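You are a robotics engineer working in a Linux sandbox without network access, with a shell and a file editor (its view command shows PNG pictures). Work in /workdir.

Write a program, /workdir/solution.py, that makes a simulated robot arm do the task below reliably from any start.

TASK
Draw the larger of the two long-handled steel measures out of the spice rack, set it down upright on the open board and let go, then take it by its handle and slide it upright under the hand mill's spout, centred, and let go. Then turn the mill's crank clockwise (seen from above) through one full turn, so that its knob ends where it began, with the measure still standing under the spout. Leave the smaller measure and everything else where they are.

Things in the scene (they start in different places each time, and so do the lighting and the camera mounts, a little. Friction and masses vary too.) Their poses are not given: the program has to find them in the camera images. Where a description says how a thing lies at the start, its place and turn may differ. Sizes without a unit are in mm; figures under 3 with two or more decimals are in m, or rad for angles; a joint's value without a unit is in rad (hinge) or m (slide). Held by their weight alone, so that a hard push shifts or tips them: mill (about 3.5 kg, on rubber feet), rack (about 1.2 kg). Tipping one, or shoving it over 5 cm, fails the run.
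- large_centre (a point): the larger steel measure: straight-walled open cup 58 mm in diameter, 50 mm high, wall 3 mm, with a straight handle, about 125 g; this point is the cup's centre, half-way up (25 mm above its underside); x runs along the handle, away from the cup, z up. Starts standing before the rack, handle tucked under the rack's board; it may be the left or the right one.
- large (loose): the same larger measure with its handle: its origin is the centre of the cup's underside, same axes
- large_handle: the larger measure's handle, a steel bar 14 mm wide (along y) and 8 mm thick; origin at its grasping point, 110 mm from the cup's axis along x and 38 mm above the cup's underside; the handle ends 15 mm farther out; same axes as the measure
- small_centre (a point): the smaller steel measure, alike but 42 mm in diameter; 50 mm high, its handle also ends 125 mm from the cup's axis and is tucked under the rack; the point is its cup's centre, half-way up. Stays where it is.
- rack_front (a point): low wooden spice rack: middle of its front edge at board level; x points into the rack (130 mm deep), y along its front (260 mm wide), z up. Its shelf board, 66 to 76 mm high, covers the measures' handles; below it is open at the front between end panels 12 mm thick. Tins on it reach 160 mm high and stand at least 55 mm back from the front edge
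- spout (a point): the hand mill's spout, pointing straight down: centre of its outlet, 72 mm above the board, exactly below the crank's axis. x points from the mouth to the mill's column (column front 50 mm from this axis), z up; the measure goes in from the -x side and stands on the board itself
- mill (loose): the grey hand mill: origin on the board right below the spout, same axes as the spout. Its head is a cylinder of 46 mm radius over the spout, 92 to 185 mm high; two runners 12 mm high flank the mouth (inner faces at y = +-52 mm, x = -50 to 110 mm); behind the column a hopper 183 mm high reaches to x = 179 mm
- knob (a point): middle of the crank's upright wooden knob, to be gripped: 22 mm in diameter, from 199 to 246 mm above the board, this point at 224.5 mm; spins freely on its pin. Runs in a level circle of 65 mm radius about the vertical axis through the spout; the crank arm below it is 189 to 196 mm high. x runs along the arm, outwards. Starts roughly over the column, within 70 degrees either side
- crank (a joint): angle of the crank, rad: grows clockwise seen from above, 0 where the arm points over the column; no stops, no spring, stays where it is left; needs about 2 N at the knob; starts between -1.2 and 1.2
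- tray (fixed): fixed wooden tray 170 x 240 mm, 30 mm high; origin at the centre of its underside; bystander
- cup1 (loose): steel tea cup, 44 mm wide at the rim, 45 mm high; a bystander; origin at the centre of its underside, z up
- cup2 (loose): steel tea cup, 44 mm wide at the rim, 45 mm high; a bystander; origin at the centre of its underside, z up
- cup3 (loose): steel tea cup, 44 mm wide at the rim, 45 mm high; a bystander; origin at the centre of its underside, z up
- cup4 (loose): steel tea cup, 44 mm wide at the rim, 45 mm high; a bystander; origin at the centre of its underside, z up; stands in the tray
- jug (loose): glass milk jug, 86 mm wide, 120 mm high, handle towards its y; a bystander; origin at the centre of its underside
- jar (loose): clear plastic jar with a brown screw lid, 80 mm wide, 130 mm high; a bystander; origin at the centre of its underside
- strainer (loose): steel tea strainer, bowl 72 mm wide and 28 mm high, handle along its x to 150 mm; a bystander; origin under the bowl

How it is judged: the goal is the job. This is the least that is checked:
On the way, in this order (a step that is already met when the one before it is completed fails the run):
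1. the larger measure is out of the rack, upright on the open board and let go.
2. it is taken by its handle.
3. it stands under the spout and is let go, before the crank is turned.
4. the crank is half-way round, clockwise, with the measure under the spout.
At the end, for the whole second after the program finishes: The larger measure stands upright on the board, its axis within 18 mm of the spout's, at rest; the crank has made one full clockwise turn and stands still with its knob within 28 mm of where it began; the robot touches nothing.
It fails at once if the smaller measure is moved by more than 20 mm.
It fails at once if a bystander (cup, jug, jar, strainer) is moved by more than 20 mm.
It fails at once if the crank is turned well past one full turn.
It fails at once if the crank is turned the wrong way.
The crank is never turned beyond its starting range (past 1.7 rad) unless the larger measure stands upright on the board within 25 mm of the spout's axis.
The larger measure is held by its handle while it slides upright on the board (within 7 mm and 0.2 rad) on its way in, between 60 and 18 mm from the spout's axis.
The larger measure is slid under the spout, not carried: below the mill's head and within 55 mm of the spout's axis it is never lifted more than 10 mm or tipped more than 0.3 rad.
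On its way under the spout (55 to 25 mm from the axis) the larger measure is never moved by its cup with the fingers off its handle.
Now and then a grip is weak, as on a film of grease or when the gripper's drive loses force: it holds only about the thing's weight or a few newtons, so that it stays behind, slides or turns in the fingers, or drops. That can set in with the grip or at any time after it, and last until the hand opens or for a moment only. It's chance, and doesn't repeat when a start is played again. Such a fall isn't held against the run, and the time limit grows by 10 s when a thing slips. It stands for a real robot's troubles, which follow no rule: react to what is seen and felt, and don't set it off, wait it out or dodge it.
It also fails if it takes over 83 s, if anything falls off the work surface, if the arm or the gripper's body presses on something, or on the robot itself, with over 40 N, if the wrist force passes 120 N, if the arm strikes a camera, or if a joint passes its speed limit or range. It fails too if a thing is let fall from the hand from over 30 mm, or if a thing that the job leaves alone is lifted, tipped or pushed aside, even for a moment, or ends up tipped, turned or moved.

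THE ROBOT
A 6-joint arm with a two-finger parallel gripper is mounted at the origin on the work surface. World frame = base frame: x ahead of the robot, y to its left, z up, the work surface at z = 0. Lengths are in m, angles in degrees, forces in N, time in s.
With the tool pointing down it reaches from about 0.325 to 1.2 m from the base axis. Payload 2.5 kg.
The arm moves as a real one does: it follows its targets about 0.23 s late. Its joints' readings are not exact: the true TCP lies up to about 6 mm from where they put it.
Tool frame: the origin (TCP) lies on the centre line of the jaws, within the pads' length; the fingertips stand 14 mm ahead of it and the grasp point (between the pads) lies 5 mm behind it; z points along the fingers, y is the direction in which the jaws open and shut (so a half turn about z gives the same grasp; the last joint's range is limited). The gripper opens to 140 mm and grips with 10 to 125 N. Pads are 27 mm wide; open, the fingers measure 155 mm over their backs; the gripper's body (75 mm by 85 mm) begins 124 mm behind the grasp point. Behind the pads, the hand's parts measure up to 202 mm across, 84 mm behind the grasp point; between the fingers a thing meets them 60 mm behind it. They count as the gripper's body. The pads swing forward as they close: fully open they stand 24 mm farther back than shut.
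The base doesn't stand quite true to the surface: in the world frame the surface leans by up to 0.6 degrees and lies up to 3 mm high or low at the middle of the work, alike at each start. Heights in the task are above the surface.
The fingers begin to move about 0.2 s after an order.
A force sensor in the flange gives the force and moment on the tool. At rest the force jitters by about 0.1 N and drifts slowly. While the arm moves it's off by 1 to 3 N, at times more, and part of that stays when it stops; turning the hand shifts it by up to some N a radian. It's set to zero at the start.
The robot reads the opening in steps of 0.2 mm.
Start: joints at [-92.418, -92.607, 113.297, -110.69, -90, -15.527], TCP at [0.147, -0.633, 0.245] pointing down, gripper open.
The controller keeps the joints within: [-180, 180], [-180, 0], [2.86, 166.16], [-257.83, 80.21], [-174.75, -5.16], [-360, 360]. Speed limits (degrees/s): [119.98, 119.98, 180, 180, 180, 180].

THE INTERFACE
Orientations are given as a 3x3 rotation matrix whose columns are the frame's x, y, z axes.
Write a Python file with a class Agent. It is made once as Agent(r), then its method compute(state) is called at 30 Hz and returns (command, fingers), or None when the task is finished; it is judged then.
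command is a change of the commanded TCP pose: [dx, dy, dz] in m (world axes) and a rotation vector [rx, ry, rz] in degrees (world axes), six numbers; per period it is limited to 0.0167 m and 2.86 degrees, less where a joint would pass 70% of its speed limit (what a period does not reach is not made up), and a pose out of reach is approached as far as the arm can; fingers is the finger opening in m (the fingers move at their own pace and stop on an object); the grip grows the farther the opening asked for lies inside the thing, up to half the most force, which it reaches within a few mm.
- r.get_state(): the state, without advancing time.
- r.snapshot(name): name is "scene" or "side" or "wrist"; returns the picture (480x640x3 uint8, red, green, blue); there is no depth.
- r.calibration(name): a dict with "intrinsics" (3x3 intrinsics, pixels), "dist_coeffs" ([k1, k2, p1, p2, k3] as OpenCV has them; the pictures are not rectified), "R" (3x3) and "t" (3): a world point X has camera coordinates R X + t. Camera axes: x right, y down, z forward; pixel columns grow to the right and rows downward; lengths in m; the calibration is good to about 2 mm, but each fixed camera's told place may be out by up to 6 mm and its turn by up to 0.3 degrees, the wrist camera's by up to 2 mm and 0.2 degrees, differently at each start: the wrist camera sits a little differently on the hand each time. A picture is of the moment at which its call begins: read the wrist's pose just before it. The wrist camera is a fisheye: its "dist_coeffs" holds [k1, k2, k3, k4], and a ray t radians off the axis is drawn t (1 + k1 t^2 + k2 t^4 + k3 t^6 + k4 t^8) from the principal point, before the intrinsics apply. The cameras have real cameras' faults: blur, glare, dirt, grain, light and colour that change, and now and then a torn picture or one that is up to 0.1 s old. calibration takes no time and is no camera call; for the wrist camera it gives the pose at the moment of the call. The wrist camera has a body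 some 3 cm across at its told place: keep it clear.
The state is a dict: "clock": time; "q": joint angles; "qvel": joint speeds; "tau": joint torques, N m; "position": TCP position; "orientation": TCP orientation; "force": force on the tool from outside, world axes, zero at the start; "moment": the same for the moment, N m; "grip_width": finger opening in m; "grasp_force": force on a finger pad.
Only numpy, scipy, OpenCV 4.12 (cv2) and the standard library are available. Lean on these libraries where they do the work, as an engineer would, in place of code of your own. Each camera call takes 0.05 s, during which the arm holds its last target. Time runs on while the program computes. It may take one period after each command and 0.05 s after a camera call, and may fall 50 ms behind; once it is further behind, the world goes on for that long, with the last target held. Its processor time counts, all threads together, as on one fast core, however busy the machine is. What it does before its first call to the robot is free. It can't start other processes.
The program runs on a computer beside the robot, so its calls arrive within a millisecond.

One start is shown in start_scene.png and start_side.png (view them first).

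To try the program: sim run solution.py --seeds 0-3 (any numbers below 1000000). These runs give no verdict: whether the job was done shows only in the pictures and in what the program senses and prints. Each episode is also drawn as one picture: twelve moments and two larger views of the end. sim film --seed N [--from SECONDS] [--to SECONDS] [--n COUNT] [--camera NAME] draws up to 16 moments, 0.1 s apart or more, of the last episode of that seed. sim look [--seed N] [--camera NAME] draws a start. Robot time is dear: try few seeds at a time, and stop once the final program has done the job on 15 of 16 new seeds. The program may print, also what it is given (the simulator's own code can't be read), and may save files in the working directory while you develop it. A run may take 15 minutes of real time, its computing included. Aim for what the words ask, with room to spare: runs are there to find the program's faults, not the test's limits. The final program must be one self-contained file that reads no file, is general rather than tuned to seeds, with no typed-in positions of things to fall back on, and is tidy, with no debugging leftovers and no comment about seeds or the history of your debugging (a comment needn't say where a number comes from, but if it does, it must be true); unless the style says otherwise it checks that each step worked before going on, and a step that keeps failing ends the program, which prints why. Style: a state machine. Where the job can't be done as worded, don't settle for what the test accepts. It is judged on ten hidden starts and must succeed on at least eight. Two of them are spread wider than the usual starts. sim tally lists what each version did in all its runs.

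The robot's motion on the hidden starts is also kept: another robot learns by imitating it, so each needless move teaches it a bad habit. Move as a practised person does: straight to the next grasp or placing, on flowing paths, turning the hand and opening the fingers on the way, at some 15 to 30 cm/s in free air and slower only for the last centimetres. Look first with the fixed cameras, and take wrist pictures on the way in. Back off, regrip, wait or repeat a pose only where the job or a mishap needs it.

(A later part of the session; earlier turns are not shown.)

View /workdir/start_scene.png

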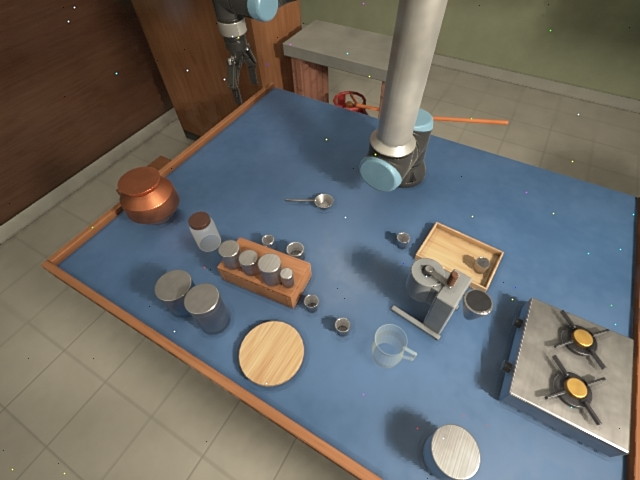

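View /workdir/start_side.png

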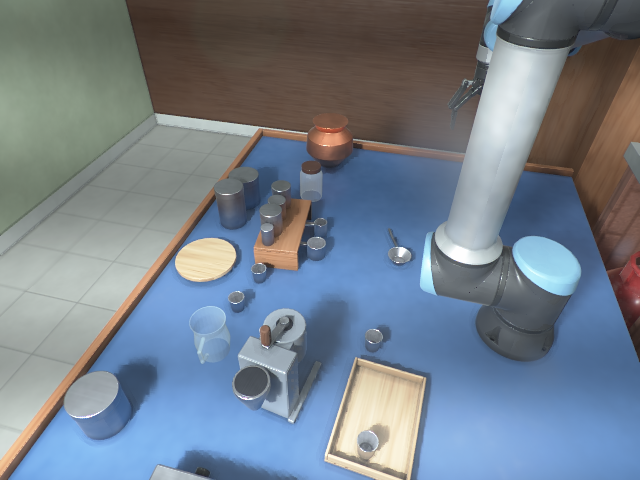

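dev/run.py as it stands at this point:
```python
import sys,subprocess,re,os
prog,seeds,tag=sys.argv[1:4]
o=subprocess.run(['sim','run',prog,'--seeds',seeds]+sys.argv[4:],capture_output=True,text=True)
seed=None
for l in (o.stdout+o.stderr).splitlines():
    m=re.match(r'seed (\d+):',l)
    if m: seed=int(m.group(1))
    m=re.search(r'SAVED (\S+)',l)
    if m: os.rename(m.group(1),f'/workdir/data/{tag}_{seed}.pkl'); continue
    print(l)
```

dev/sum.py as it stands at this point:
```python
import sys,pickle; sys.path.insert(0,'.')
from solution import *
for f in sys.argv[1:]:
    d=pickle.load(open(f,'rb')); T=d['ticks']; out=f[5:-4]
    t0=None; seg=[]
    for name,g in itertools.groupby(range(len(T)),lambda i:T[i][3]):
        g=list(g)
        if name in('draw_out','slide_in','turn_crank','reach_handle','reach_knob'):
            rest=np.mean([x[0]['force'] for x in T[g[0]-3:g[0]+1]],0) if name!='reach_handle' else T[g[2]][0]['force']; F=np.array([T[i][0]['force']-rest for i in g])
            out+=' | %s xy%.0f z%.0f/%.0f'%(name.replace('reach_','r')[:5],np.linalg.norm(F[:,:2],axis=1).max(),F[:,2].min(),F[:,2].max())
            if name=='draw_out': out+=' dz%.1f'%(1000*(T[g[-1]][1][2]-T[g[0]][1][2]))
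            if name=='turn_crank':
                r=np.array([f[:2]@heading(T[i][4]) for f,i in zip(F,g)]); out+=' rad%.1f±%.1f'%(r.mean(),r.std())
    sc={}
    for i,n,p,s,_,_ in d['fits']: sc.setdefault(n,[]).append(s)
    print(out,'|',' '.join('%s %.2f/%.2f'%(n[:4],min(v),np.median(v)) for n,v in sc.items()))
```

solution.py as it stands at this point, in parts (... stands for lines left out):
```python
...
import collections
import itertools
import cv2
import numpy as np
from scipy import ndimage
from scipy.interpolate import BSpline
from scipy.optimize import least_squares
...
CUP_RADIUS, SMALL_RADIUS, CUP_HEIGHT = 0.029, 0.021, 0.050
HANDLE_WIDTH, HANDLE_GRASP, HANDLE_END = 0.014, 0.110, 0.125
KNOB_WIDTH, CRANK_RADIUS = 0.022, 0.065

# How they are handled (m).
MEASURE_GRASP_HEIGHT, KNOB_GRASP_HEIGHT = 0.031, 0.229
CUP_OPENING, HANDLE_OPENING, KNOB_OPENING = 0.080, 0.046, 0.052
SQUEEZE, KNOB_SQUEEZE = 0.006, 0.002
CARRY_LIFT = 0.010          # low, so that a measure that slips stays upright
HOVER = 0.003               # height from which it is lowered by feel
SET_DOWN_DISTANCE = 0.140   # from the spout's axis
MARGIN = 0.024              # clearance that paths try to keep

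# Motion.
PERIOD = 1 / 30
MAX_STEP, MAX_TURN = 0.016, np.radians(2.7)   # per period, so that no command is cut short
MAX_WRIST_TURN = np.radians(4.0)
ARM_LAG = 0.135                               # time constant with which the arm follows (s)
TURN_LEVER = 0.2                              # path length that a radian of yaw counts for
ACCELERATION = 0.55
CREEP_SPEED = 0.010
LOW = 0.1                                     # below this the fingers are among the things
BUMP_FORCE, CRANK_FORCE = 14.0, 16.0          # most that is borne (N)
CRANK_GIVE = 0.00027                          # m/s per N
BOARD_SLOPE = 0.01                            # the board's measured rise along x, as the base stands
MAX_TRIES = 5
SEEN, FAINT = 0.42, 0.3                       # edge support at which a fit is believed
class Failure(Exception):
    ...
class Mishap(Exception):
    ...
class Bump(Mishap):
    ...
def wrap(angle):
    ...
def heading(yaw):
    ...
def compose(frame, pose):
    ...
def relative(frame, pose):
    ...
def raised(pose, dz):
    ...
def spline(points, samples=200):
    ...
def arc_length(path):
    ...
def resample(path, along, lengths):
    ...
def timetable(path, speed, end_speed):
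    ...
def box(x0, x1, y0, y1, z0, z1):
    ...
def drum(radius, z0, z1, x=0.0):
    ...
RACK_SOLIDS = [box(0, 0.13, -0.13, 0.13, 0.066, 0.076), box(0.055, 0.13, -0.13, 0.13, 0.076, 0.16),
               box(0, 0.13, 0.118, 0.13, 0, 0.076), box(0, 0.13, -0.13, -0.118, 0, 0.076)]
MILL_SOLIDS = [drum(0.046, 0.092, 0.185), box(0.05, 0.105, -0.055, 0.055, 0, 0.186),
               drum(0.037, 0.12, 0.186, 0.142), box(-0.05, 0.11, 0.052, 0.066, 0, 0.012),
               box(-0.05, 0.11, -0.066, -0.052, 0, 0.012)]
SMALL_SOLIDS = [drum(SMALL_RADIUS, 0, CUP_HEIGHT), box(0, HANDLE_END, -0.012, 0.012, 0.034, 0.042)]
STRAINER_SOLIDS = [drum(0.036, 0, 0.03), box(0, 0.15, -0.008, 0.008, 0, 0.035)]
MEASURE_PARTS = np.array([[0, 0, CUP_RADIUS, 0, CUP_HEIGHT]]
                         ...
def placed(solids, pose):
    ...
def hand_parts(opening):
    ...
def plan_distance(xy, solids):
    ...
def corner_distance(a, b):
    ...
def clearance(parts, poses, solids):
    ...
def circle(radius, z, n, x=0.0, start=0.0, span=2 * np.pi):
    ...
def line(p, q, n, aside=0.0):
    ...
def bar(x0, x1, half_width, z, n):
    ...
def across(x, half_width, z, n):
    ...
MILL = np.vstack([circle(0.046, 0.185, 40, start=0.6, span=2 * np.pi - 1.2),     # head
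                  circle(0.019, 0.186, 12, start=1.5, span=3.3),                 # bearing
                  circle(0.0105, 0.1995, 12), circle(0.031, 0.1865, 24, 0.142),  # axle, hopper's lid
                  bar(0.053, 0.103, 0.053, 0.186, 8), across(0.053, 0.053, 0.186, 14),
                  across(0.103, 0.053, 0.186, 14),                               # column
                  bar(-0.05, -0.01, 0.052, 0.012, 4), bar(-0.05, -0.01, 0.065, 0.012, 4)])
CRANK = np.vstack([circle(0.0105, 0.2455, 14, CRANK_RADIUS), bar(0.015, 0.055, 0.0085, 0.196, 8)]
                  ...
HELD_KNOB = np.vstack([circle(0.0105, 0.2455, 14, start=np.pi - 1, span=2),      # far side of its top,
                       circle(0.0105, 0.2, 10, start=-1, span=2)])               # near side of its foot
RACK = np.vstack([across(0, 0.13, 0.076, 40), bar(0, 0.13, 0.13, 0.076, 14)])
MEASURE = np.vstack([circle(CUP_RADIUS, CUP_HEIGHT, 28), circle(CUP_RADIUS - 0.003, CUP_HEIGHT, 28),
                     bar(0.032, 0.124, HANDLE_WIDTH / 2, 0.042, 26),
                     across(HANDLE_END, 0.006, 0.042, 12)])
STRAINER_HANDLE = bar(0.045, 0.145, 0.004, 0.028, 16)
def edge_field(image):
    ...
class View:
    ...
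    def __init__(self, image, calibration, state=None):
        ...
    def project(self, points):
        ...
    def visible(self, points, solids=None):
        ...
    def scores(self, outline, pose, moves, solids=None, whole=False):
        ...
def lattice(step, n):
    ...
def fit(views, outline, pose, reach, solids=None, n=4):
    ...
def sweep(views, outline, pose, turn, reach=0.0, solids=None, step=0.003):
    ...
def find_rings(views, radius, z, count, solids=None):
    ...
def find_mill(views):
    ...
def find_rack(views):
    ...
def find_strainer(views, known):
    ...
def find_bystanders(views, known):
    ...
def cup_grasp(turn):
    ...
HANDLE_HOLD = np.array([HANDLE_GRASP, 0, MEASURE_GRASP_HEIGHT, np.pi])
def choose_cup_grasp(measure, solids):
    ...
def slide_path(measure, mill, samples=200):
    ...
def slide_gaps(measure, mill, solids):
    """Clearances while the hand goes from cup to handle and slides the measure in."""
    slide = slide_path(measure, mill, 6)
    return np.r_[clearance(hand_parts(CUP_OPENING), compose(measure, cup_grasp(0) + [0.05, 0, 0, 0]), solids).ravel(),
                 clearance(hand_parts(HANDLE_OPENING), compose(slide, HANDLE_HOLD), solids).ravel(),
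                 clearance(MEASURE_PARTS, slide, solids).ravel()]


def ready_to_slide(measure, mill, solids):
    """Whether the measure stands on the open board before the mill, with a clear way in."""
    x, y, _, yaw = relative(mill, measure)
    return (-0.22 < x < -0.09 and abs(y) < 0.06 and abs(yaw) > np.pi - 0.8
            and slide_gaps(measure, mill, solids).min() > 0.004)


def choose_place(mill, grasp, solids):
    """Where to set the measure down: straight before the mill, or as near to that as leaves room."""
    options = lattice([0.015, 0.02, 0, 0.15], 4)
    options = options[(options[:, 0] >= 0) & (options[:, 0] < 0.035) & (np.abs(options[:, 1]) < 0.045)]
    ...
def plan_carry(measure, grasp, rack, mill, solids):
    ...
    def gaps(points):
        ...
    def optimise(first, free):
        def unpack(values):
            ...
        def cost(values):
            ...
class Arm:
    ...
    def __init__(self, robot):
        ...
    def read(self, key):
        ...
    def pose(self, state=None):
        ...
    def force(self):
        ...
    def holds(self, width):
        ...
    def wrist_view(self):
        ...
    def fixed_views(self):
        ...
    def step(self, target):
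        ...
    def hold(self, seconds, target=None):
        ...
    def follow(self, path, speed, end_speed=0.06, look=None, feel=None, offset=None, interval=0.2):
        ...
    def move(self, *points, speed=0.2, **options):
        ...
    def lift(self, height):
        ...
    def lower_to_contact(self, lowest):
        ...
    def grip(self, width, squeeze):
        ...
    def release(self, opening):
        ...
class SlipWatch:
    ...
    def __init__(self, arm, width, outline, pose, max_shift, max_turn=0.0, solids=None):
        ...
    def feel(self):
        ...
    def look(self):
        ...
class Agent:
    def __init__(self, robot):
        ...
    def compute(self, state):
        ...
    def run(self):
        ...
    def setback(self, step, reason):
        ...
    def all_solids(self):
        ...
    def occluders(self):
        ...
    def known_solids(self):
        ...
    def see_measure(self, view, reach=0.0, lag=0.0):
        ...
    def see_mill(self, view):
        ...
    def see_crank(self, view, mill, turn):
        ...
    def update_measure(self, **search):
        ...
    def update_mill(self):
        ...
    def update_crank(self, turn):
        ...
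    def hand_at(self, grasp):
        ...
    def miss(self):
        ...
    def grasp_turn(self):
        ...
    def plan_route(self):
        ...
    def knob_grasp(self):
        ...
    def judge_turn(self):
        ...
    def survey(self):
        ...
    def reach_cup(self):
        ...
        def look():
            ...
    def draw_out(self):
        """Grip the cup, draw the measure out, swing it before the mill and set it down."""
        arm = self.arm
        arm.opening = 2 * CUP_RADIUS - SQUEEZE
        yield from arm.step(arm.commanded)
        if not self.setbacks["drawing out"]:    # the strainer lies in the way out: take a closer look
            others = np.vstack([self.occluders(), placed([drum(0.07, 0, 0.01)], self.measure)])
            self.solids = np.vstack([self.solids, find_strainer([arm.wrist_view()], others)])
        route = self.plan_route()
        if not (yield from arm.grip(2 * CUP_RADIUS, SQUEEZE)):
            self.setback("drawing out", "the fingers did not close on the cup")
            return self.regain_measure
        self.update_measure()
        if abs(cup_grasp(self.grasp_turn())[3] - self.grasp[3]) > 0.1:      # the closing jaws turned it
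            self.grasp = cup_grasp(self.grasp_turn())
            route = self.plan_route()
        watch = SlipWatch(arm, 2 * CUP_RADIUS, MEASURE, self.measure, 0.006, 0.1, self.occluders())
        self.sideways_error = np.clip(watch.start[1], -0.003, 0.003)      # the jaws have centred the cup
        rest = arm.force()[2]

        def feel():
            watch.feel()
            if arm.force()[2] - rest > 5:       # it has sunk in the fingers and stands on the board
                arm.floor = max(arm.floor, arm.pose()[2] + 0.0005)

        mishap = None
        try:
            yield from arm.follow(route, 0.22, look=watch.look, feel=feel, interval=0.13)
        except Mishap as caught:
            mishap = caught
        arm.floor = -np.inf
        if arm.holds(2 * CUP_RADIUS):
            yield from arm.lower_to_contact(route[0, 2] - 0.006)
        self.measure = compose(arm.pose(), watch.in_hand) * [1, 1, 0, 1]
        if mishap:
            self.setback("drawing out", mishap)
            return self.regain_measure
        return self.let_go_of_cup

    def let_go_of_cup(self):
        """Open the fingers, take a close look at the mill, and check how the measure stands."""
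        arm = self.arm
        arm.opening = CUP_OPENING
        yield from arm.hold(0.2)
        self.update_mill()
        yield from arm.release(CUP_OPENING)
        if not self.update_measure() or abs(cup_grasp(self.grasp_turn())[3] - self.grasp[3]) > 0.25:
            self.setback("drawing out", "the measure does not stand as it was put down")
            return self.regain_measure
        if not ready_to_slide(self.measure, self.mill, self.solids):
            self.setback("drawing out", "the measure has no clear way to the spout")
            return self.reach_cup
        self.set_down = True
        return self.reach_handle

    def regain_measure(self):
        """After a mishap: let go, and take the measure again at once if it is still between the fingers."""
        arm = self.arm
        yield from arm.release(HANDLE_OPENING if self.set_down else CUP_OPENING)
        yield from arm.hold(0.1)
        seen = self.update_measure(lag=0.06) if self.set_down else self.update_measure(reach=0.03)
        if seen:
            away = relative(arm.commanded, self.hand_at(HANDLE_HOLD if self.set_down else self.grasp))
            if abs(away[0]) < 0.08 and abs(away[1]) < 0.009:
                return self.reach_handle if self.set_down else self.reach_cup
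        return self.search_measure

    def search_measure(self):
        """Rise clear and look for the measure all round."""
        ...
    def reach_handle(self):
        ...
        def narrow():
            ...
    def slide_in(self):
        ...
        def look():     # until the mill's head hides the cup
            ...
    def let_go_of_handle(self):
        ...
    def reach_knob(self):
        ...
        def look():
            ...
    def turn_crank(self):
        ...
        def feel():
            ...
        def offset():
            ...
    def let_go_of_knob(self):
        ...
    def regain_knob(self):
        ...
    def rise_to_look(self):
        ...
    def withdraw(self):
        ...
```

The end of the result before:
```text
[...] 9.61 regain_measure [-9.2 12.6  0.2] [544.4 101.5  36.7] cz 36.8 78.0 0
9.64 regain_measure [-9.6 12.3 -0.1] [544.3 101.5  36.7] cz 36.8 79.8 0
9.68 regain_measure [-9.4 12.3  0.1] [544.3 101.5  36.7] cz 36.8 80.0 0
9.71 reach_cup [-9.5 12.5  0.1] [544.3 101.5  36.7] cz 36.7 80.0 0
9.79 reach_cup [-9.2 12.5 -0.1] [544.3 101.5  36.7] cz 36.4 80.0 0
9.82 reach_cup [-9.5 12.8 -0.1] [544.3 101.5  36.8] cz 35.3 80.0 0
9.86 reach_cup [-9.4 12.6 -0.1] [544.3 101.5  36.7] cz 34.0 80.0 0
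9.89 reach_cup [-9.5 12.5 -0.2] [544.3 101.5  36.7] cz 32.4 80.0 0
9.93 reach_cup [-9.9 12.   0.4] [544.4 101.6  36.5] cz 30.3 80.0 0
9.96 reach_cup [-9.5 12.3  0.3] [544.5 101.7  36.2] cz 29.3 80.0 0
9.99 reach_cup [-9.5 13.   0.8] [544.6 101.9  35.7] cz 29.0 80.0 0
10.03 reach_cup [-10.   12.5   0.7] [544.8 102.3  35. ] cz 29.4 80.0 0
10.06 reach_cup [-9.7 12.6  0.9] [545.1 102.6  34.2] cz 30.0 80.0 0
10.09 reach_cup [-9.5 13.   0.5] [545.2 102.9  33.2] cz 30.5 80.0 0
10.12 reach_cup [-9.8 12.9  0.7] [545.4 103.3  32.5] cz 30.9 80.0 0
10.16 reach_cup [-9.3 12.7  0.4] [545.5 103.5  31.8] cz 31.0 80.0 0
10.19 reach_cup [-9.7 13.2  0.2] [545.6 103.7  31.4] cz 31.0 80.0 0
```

```bash
cd /workdir; python3 - <<'E'
exec(open('dev/ed.py').read())
rep("HOVER = 0.003 ","HOVER = 0.005 ")
rep('''def ready_to_slide(measure, mill, solids):
    """Whether the measure stands on the open board before the mill, with a clear way in."""
    x, y, _, yaw = relative(mill, measure)
    return (-0.22 < x < -0.09 and abs(y) < 0.06 and abs(yaw) > np.pi - 0.8
            and slide_gaps(measure, mill, solids).min() > 0.004)
''','''def ready_to_slide(measure, mill, solids, room):
    """Whether the measure stands on the open board before the mill, with that much room on its way in."""
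    x, y, _, yaw = relative(mill, measure)
    to_mill = clearance(MEASURE_PARTS, slide_path(measure, mill, 12), placed(MILL_SOLIDS, mill))
    return (-0.22 < x < -0.09 and abs(y) < 0.06 and abs(yaw) > np.pi - 0.8
            and min(to_mill.min(), slide_gaps(measure, mill, solids).min()) > room)
''')
rep('''        arm = self.arm
        arm.opening = 2 * CUP_RADIUS - SQUEEZE
''','''        arm = self.arm
        rest = arm.force()[2]
        arm.opening = 2 * CUP_RADIUS - SQUEEZE
''')
rep('''        rest = arm.force()[2]

        def feel():
            watch.feel()
            if arm.force()[2] - rest > 5:       # it has sunk in the fingers and stands on the board
                arm.floor = max(arm.floor, arm.pose()[2] + 0.0005)
''','''
        def on_board():
            return min(arm.forces[-1][2], arm.forces[-2][2]) - rest > 4

        def feel():
            watch.feel()
            if on_board():      # it has sunk in the fingers, or the board is higher here
                arm.floor = max(arm.floor, arm.pose()[2] + 0.0005)
''')
rep('''        if arm.holds(2 * CUP_RADIUS):
            yield from arm.lower_to_contact''','''        if arm.holds(2 * CUP_RADIUS) and not on_board():
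            yield from arm.lower_to_contact''')
rep("if not ready_to_slide(self.measure, self.mill, self.solids):","if not ready_to_slide(self.measure, self.mill, self.solids, 0.004):")
rep('''        """After a mishap: let go, and take the measure again at once if it is still between the fingers."""''','''        """After a mishap: let go, and go on at once if the measure is still between the fingers."""''')
rep('''            if abs(away[0]) < 0.08 and abs(away[1]) < 0.009:
                return''','''            if abs(away[0]) < 0.08 and abs(away[1]) < 0.009:
                if (not self.set_down and abs(away[0]) < 0.015
                        and ready_to_slide(self.measure, self.mill, self.solids, 0.01)):
                    self.update_mill()
                    self.set_down = True
                return''')
rep('''        arm = self.arm
        arm.opening = KNOB_OPENING
        yield from arm.hold(0.12)''','''        arm, yaw = self.arm, self.measure[3]
        arm.opening = KNOB_OPENING
        yield from arm.hold(0.12)''')
rep('''            return self.regain_measure
        if self.miss() > 0.009:''','''            return self.regain_measure
        handle = compose(self.measure, [HANDLE_GRASP, 0, 0, 0])
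        if abs(wrap(handle[3] - yaw)) < 0.06:       # the short piece in sight tells its turn no better than that
            self.measure = compose(np.r_[handle[:3], yaw], [-HANDLE_GRASP, 0, 0, 0])
        if self.miss() > 0.009:''')
done()
E
awk 'length>120' solution.py; python3 - <<'E'
import sys,pickle,glob; sys.path.insert(0,'.')
from solution import *
for f in sorted(glob.glob('data/r[3456]_*.pkl')):
    d=pickle.load(open(f,'rb')); T=d['ticks']
    i0=[i for i,x in enumerate(T) if x[3]=='draw_out']; rest=np.mean([x[0]['force'][2] for x in T[i0[0]-3:i0[0]+1]]); z0=T[i0[0]+3][0]['position'][2]
    air=[T[i][0]['force'][2]-rest for i in i0 if T[i][0]['position'][2]>z0+.0075]
    j=[i for i,x in enumerate(T) if x[3]=='let_go_of_cup'][0]
    m=[p for i,n,p,sc,p0,sol in d['fits'] if n=='MEASURE' and d['pics'][i][1]['clock']>T[j][0]['clock']][0]
    mill=d['end']['mill']
    print(f,'air max %.1f'%max(air),'dz %.1f'%(1000*(T[j][0]['position'][2]-z0)),'to mill %.0f'%(1000*clearance(MEASURE_PARTS, slide_path(m, mill, 12), placed(MILL_SOLIDS, mill)).min()), ready_to_slide(m,mill,d['end']['solids'],.01))
E
python3 dev/mk.py; python3 dev/run.py dev/dbg.py 303 r7; python3 dev/sum.py data/r7_303.pkl
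```

```text
data/r3_0.pkl air max 1.0 dz -0.4 to mill 20 True
data/r3_11.pkl air max 0.1 dz -0.9 to mill 21 True
data/r3_12.pkl air max 1.3 dz 0.2 to mill 21 True
data/r3_13.pkl air max 0.1 dz 1.8 to mill 20 True
data/r4_100.pkl air max 0.6 dz 1.3 to mill 21 True
data/r4_101.pkl air max 0.3 dz 1.9 to mill 21 True
data/r4_102.pkl air max 0.9 dz -0.4 to mill 21 True
data/r4_103.pkl air max 1.7 dz 0.6 to mill 21 True
data/r5_214.pkl air max -0.3 dz 0.5 to mill 19 True
data/r6_214.pkl air max -0.5 dz 2.5 to mill 19 True
data/r6_303.pkl air max 0.9 dz 0.0 to mill 21 True
seed 303: ran (23.92 s, 0.97 s of it while the program computed)
  peaks (forces smoothed over 0.04 s; joint_speed as a share of its limit): {'wrist_N': 15.65, 'joint_speed': 0.4}
  printed:
    done: the measure stands 2 mm from the spout's axis, and the crank has turned 361 degrees
    reach_cup@0.0 draw_out@4.8 let_go_of_cup@9.5 reach_handle@9.7 slide_in@11.0 let_go_of_handle@13.2 reach_knob@13.5 turn_crank@16.1 let_go_of_knob@21.1 withdraw@21.4 None@22.4
    miss mm [ 0.2 -2.1] turn deg 361.0 side -1.3
seed 303 drawn, picture: /workdir/pics/film_75_303.png
1 run
r7_303 | draw_ xy13 z-3/13 dz1.2 | rhand xy2 z-1/2 | slide xy3 z-0/3 | rknob xy3 z-3/3 | turn_ xy6 z-3/4 rad-0.2±2.4 | MEAS 0.61/1.06 MILL 0.79/1.00 CRAN 0.60/0.75 HELD 0.61/1.06
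```

```bash
cd /workdir; inj(){ sed "s/PLAN_HERE/$1/" dev/inj.py > dev/inj_.py; python3 dev/mk.py dev/inj_.py; python3 dev/run.py dev/dbg.py $2 inj; }; inj "dict(draw_out=(3.2,1,9))" 106; python3 dev/sum.py data/inj_106.pkl
```

```text
seed 106: ran (23.92 s, 1.21 s of it while the program computed)
  peaks (forces smoothed over 0.04 s; joint_speed as a share of its limit): {'wrist_N': 14.51, 'joint_speed': 0.39}
  printed:
    inject draw_out 7.97
    8.6 s, drawing out: it slipped from the fingers
    done: the measure stands 1 mm from the spout's axis, and the crank has turned 360 degrees
    reach_cup@0.0 draw_out@4.8 regain_measure@8.6 reach_handle@9.0 slide_in@10.8 let_go_of_handle@13.2 reach_knob@13.6 turn_crank@16.2 let_go_of_knob@21.1 withdraw@21.4 None@22.4
    miss mm [-0.4 -1. ] turn deg 359.8 side -0.3
seed 106 drawn, picture: /workdir/pics/film_76_106.png
1 run
inj_106 | draw_ xy7 z-3/7 dz9.6 | rhand xy3 z-1/1 | slide xy2 z-0/4 | rknob xy3 z-3/3 | turn_ xy6 z-3/4 rad0.0±2.1 | MEAS 0.73/1.04 MILL 0.74/1.08 CRAN 0.60/0.80 HELD 0.63/0.87
```

```bash
cd /workdir; md5sum solution.py; sim run solution.py --seeds 400-403 | grep -v drawn
```

```text
01c0bcebb779a29b17038fbe758cc8b0  solution.py
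seed 400: ran (23.87 s, 0.99 s of it while the program computed)
  peaks (forces smoothed over 0.04 s; joint_speed as a share of its limit): {'wrist_N': 16.52, 'joint_speed': 0.42}
  printed:
    done: the measure stands 1 mm from the spout's axis, and the crank has turned 359 degrees
seed 401: ran (24.03 s, 1.1 s of it while the program computed)
  peaks (forces smoothed over 0.04 s; joint_speed as a share of its limit): {'wrist_N': 13.67, 'joint_speed': 0.38}
  printed:
    done: the measure stands 1 mm from the spout's axis, and the crank has turned 359 degrees
seed 402: ran (24.25 s, 1.4 s of it while the program computed)
  peaks (forces smoothed over 0.04 s; joint_speed as a share of its limit): {'wrist_N': 14.52, 'joint_speed': 0.4}
  printed:
    done: the measure stands 2 mm from the spout's axis, and the crank has turned 361 degrees
seed 403: ran (23.55 s, 0.88 s of it while the program computed)
  peaks (forces smoothed over 0.04 s; joint_speed as a share of its limit): {'wrist_N': 15.31, 'joint_speed': 0.39}
  printed:
    done: the measure stands 2 mm from the spout's axis, and the crank has turned 361 degrees
4 run
```

```bash
cd /workdir; sim run solution.py --seeds 404-407 | grep -v drawn
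```

```text
seed 404: ran (24.02 s, 0.95 s of it while the program computed)
  peaks (forces smoothed over 0.04 s; joint_speed as a share of its limit): {'wrist_N': 12.99, 'joint_speed': 0.4}
  printed:
    done: the measure stands 1 mm from the spout's axis, and the crank has turned 361 degrees
seed 405: ran (23.93 s, 0.92 s of it while the program computed)
  peaks (forces smoothed over 0.04 s; joint_speed as a share of its limit): {'wrist_N': 14.42, 'joint_speed': 0.4}
  printed:
    done: the measure stands 2 mm from the spout's axis, and the crank has turned 359 degrees
seed 406: ran (23.67 s, 0.83 s of it while the program computed)
  peaks (forces smoothed over 0.04 s; joint_speed as a share of its limit): {'wrist_N': 15.69, 'joint_speed': 0.41}
  printed:
    done: the measure stands 0 mm from the spout's axis, and the crank has turned 362 degrees
seed 407: ran (23.96 s, 0.97 s of it while the program computed)
  peaks (forces smoothed over 0.04 s; joint_speed as a share of its limit): {'wrist_N': 14.5, 'joint_speed': 0.39}
  printed:
    done: the measure stands 1 mm from the spout's axis, and the crank has turned 358 degrees
4 run
```

```bash
cd /workdir; sim run solution.py --seeds 408-411 | grep -v drawn
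```

```text
seed 408: ran (24.38 s, 1.1 s of it while the program computed)
  peaks (forces smoothed over 0.04 s; joint_speed as a share of its limit): {'wrist_N': 13.17, 'joint_speed': 0.39}
  printed:
    done: the measure stands 2 mm from the spout's axis, and the crank has turned 360 degrees
seed 409: ran (23.52 s, 0.92 s of it while the program computed)
  peaks (forces smoothed over 0.04 s; joint_speed as a share of its limit): {'wrist_N': 16.88, 'joint_speed': 0.4}
  printed:
    done: the measure stands 0 mm from the spout's axis, and the crank has turned 359 degrees
seed 410: ran (23.85 s, 1.0 s of it while the program computed)
  peaks (forces smoothed over 0.04 s; joint_speed as a share of its limit): {'wrist_N': 15.93, 'joint_speed': 0.4}
  printed:
    done: the measure stands 2 mm from the spout's axis, and the crank has turned 360 degrees
seed 411: ran (23.49 s, 0.89 s of it while the program computed)
  peaks (forces smoothed over 0.04 s; joint_speed as a share of its limit): {'wrist_N': 16.35, 'joint_speed': 0.39}
  printed:
    done: the measure stands 3 mm from the spout's axis, and the crank has turned 355 degrees
4 run
```

```bash
cd /workdir; sim run solution.py --seeds 412-415 | grep -v drawn; sim tally | tail -9; ls pics/film_*_4[01]?.png
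```

```text
seed 412: ran (23.96 s, 0.97 s of it while the program computed)
  peaks (forces smoothed over 0.04 s; joint_speed as a share of its limit): {'wrist_N': 14.82, 'joint_speed': 0.38}
  printed:
    done: the measure stands 1 mm from the spout's axis, and the crank has turned 360 degrees
seed 413: ran (23.77 s, 1.06 s of it while the program computed)
  peaks (forces smoothed over 0.04 s; joint_speed as a share of its limit): {'wrist_N': 13.33, 'joint_speed': 0.38}
  printed:
    done: the measure stands 2 mm from the spout's axis, and the crank has turned 363 degrees
seed 414: ran (23.7 s, 0.95 s of it while the program computed)
  peaks (forces smoothed over 0.04 s; joint_speed as a share of its limit): {'wrist_N': 13.98, 'joint_speed': 0.37}
  printed:
    done: the measure stands 1 mm from the spout's axis, and the crank has turned 359 degrees
seed 415: ran (24.15 s, 0.98 s of it while the program computed)
  peaks (forces smoothed over 0.04 s; joint_speed as a share of its limit): {'wrist_N': 13.93, 'joint_speed': 0.39}
  printed:
    done: the measure stands 3 mm from the spout's axis, and the crank has turned 362 degrees
4 run
version 14, dev/dbg.py: 1 runs, on seeds 104; peak wrist force 14 N, highest fall 1 mm, largest shift of a thing to be left alone 0 mm
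version 15, solution.py: 16 runs, on seeds 200-215; peak wrist force 18 N, highest fall 0 mm, largest shift of a thing to be left alone 0 mm
version 16, dev/dbg.py: 1 runs, on seeds 214; peak wrist force 17 N, highest fall 0 mm, largest shift of a thing to be left alone 0 mm
version 17, dev/dbg.py: 2 runs, on seeds 214,303; peak wrist force 23 N, highest fall 0 mm, largest shift of a thing to be left alone 0 mm
version 18, dev/dbg.py: 1 runs, on seeds 105; peak wrist force 15 N, highest fall 0 mm, largest shift of a thing to be left alone 0 mm
version 19, solution.py: 4 runs, on seeds 300-303; peak wrist force 24 N, highest fall 0 mm, largest shift of a thing to be left alone 0 mm
version 20, dev/dbg.py: 1 runs, on seeds 303; peak wrist force 16 N, highest fall 0 mm, largest shift of a thing to be left alone 0 mm
version 21, dev/dbg.py: 1 runs, on seeds 106; peak wrist force 14 N, highest fall 3 mm, largest shift of a thing to be left alone 0 mm
version 22, solution.py as it stands: 16 runs, on seeds 400-415; peak wrist force 17 N, highest fall 0 mm, largest shift of a thing to be left alone 0 mm
pics/film_80_400.png
pics/film_80_401.png
pics/film_80_402.png
pics/film_80_403.png
pics/film_84_404.png
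pics/film_84_405.png
pics/film_84_406.png
pics/film_84_407.png
pics/film_88_408.png
pics/film_88_409.png
pics/film_88_410.png
pics/film_88_411.png
pics/film_92_412.png
pics/film_92_413.png
pics/film_92_414.png
pics/film_92_415.png
```

```bash
cd /workdir; python3 - <<'E'
import cv2,glob,numpy as np
fs=sorted(glob.glob('pics/film_*_4[01]?.png'),key=lambda f:f[-7:])
ims=[]
for f in fs:
    im=cv2.imread(f)[675+130:675+450,600+90:600+490].copy(); cv2.putText(im,f[-7:-4],(4,18),0,.6,(0,255,255),2); ims.append(cv2.resize(im,None,fx=1.2,fy=1.2,interpolation=cv2.INTER_CUBIC))
cv2.imwrite('pics/ends.png',np.vstack([np.hstack(ims[i:i+4]) for i in range(0,16,4)]))
E
md5sum solution.py; python3 - <<'E'
import ast,re
s=open('/workdir/solution.py').read(); t=ast.parse(s)
names={n.name for n in ast.walk(t) if isinstance(n,(ast.FunctionDef,ast.ClassDef))}|{x.id for n in t.body if isinstance(n,ast.Assign) for x in ast.walk(n.targets[0]) if isinstance(x,ast.Name)}
print('unused:',[n for n in names if len(re.findall(r'\b'+n+r'\b',s))<2], len(s.splitlines()),'lines')
E
```

View /workdir/pics/ends.png

```text
01c0bcebb779a29b17038fbe758cc8b0  solution.py
unused: ['compute'] 1130 lines
```

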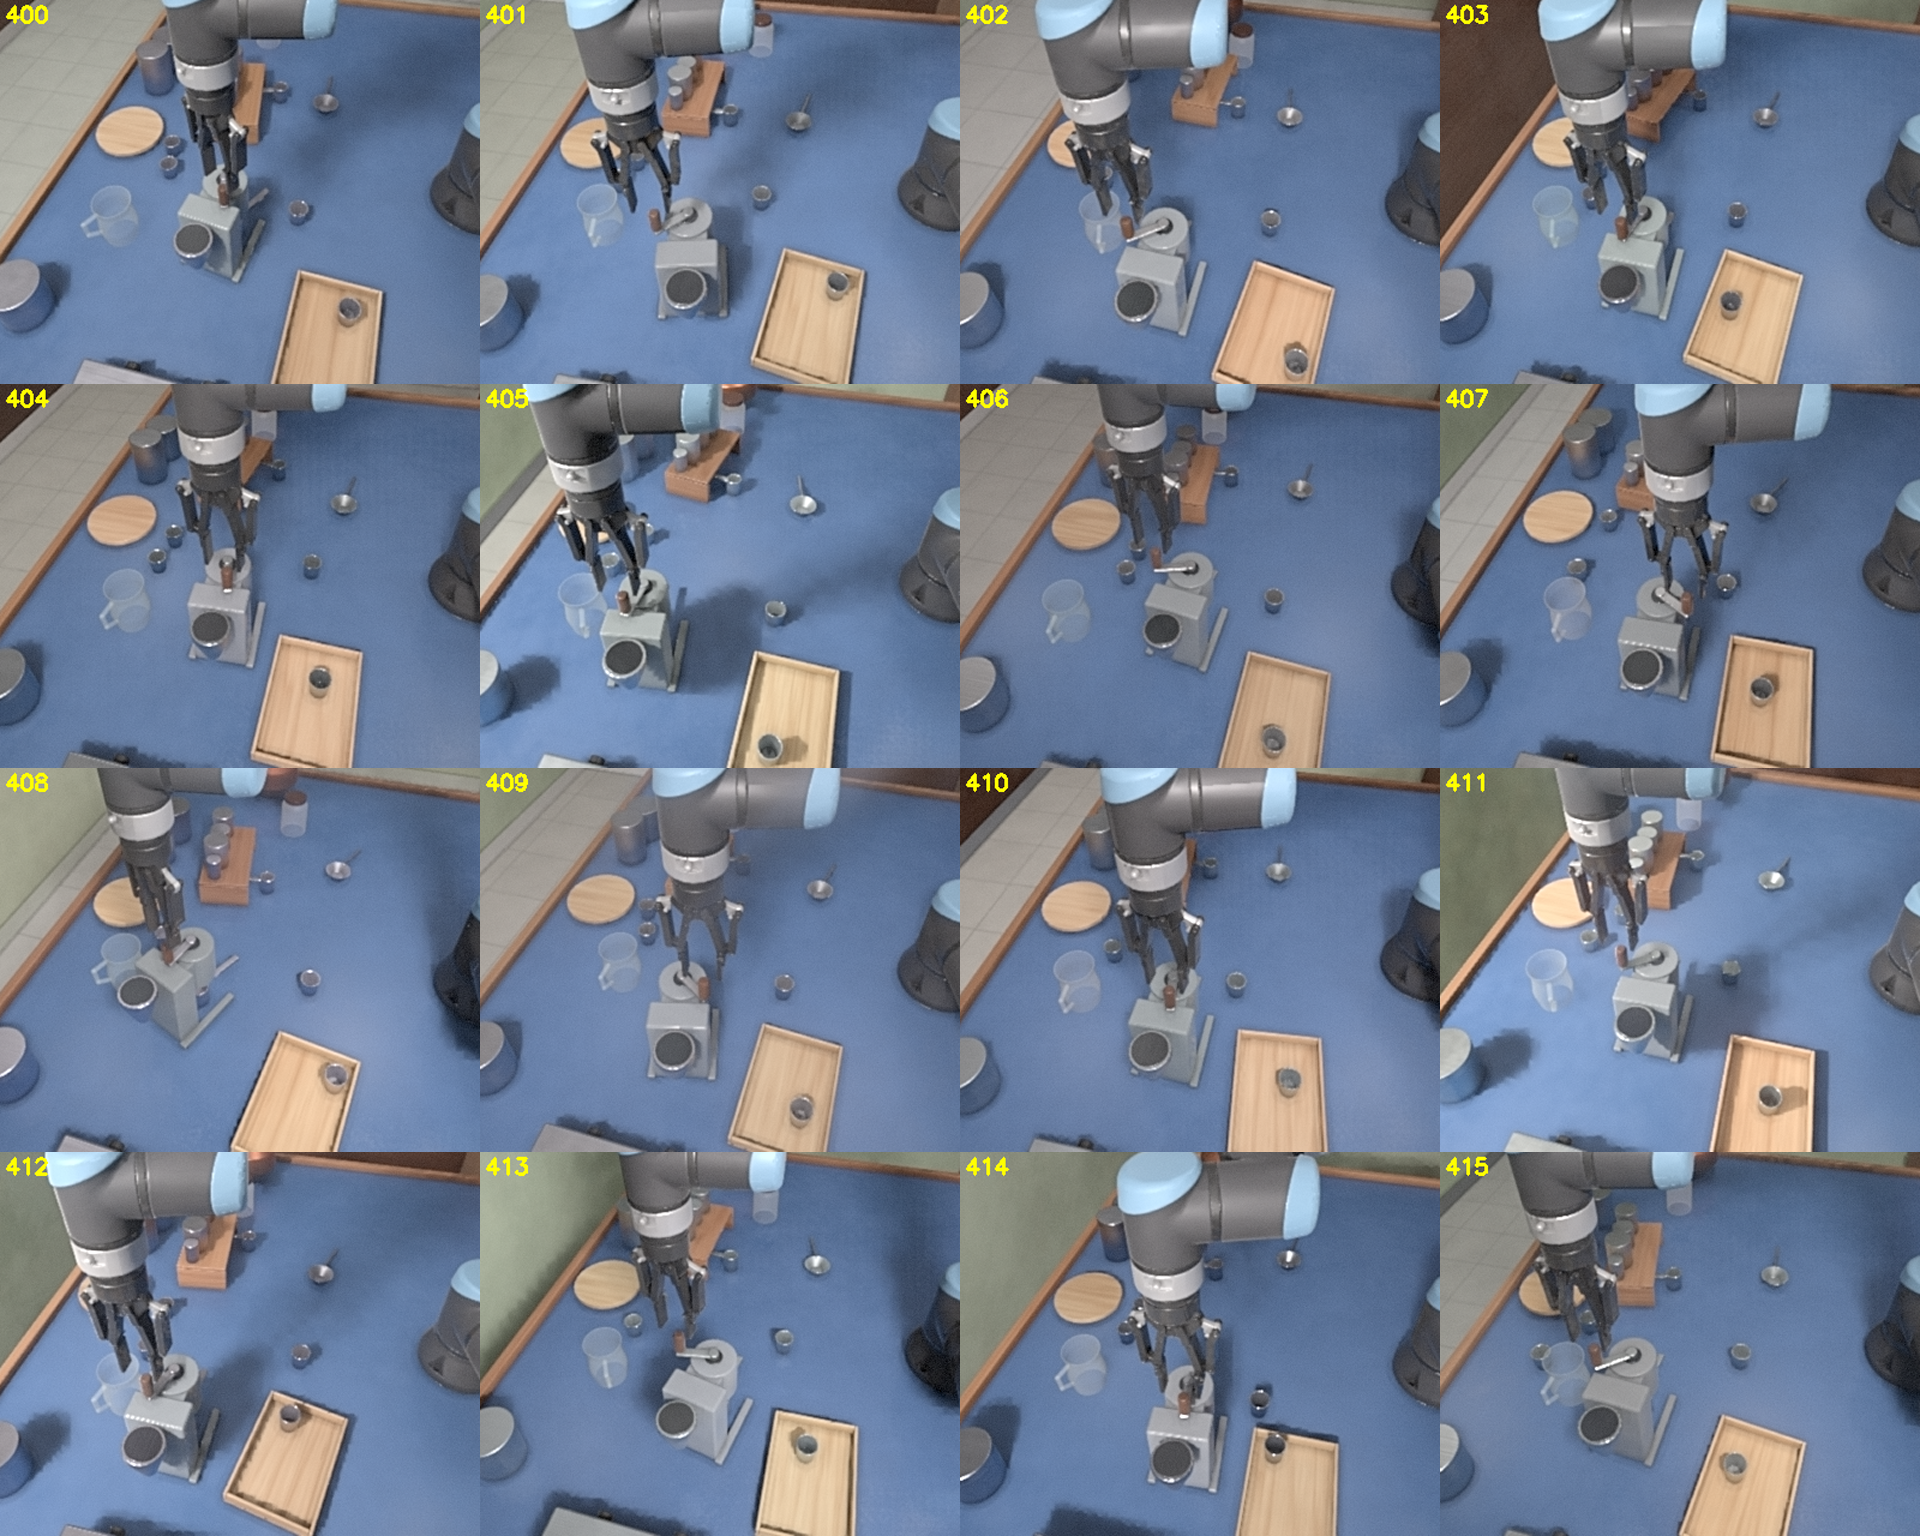

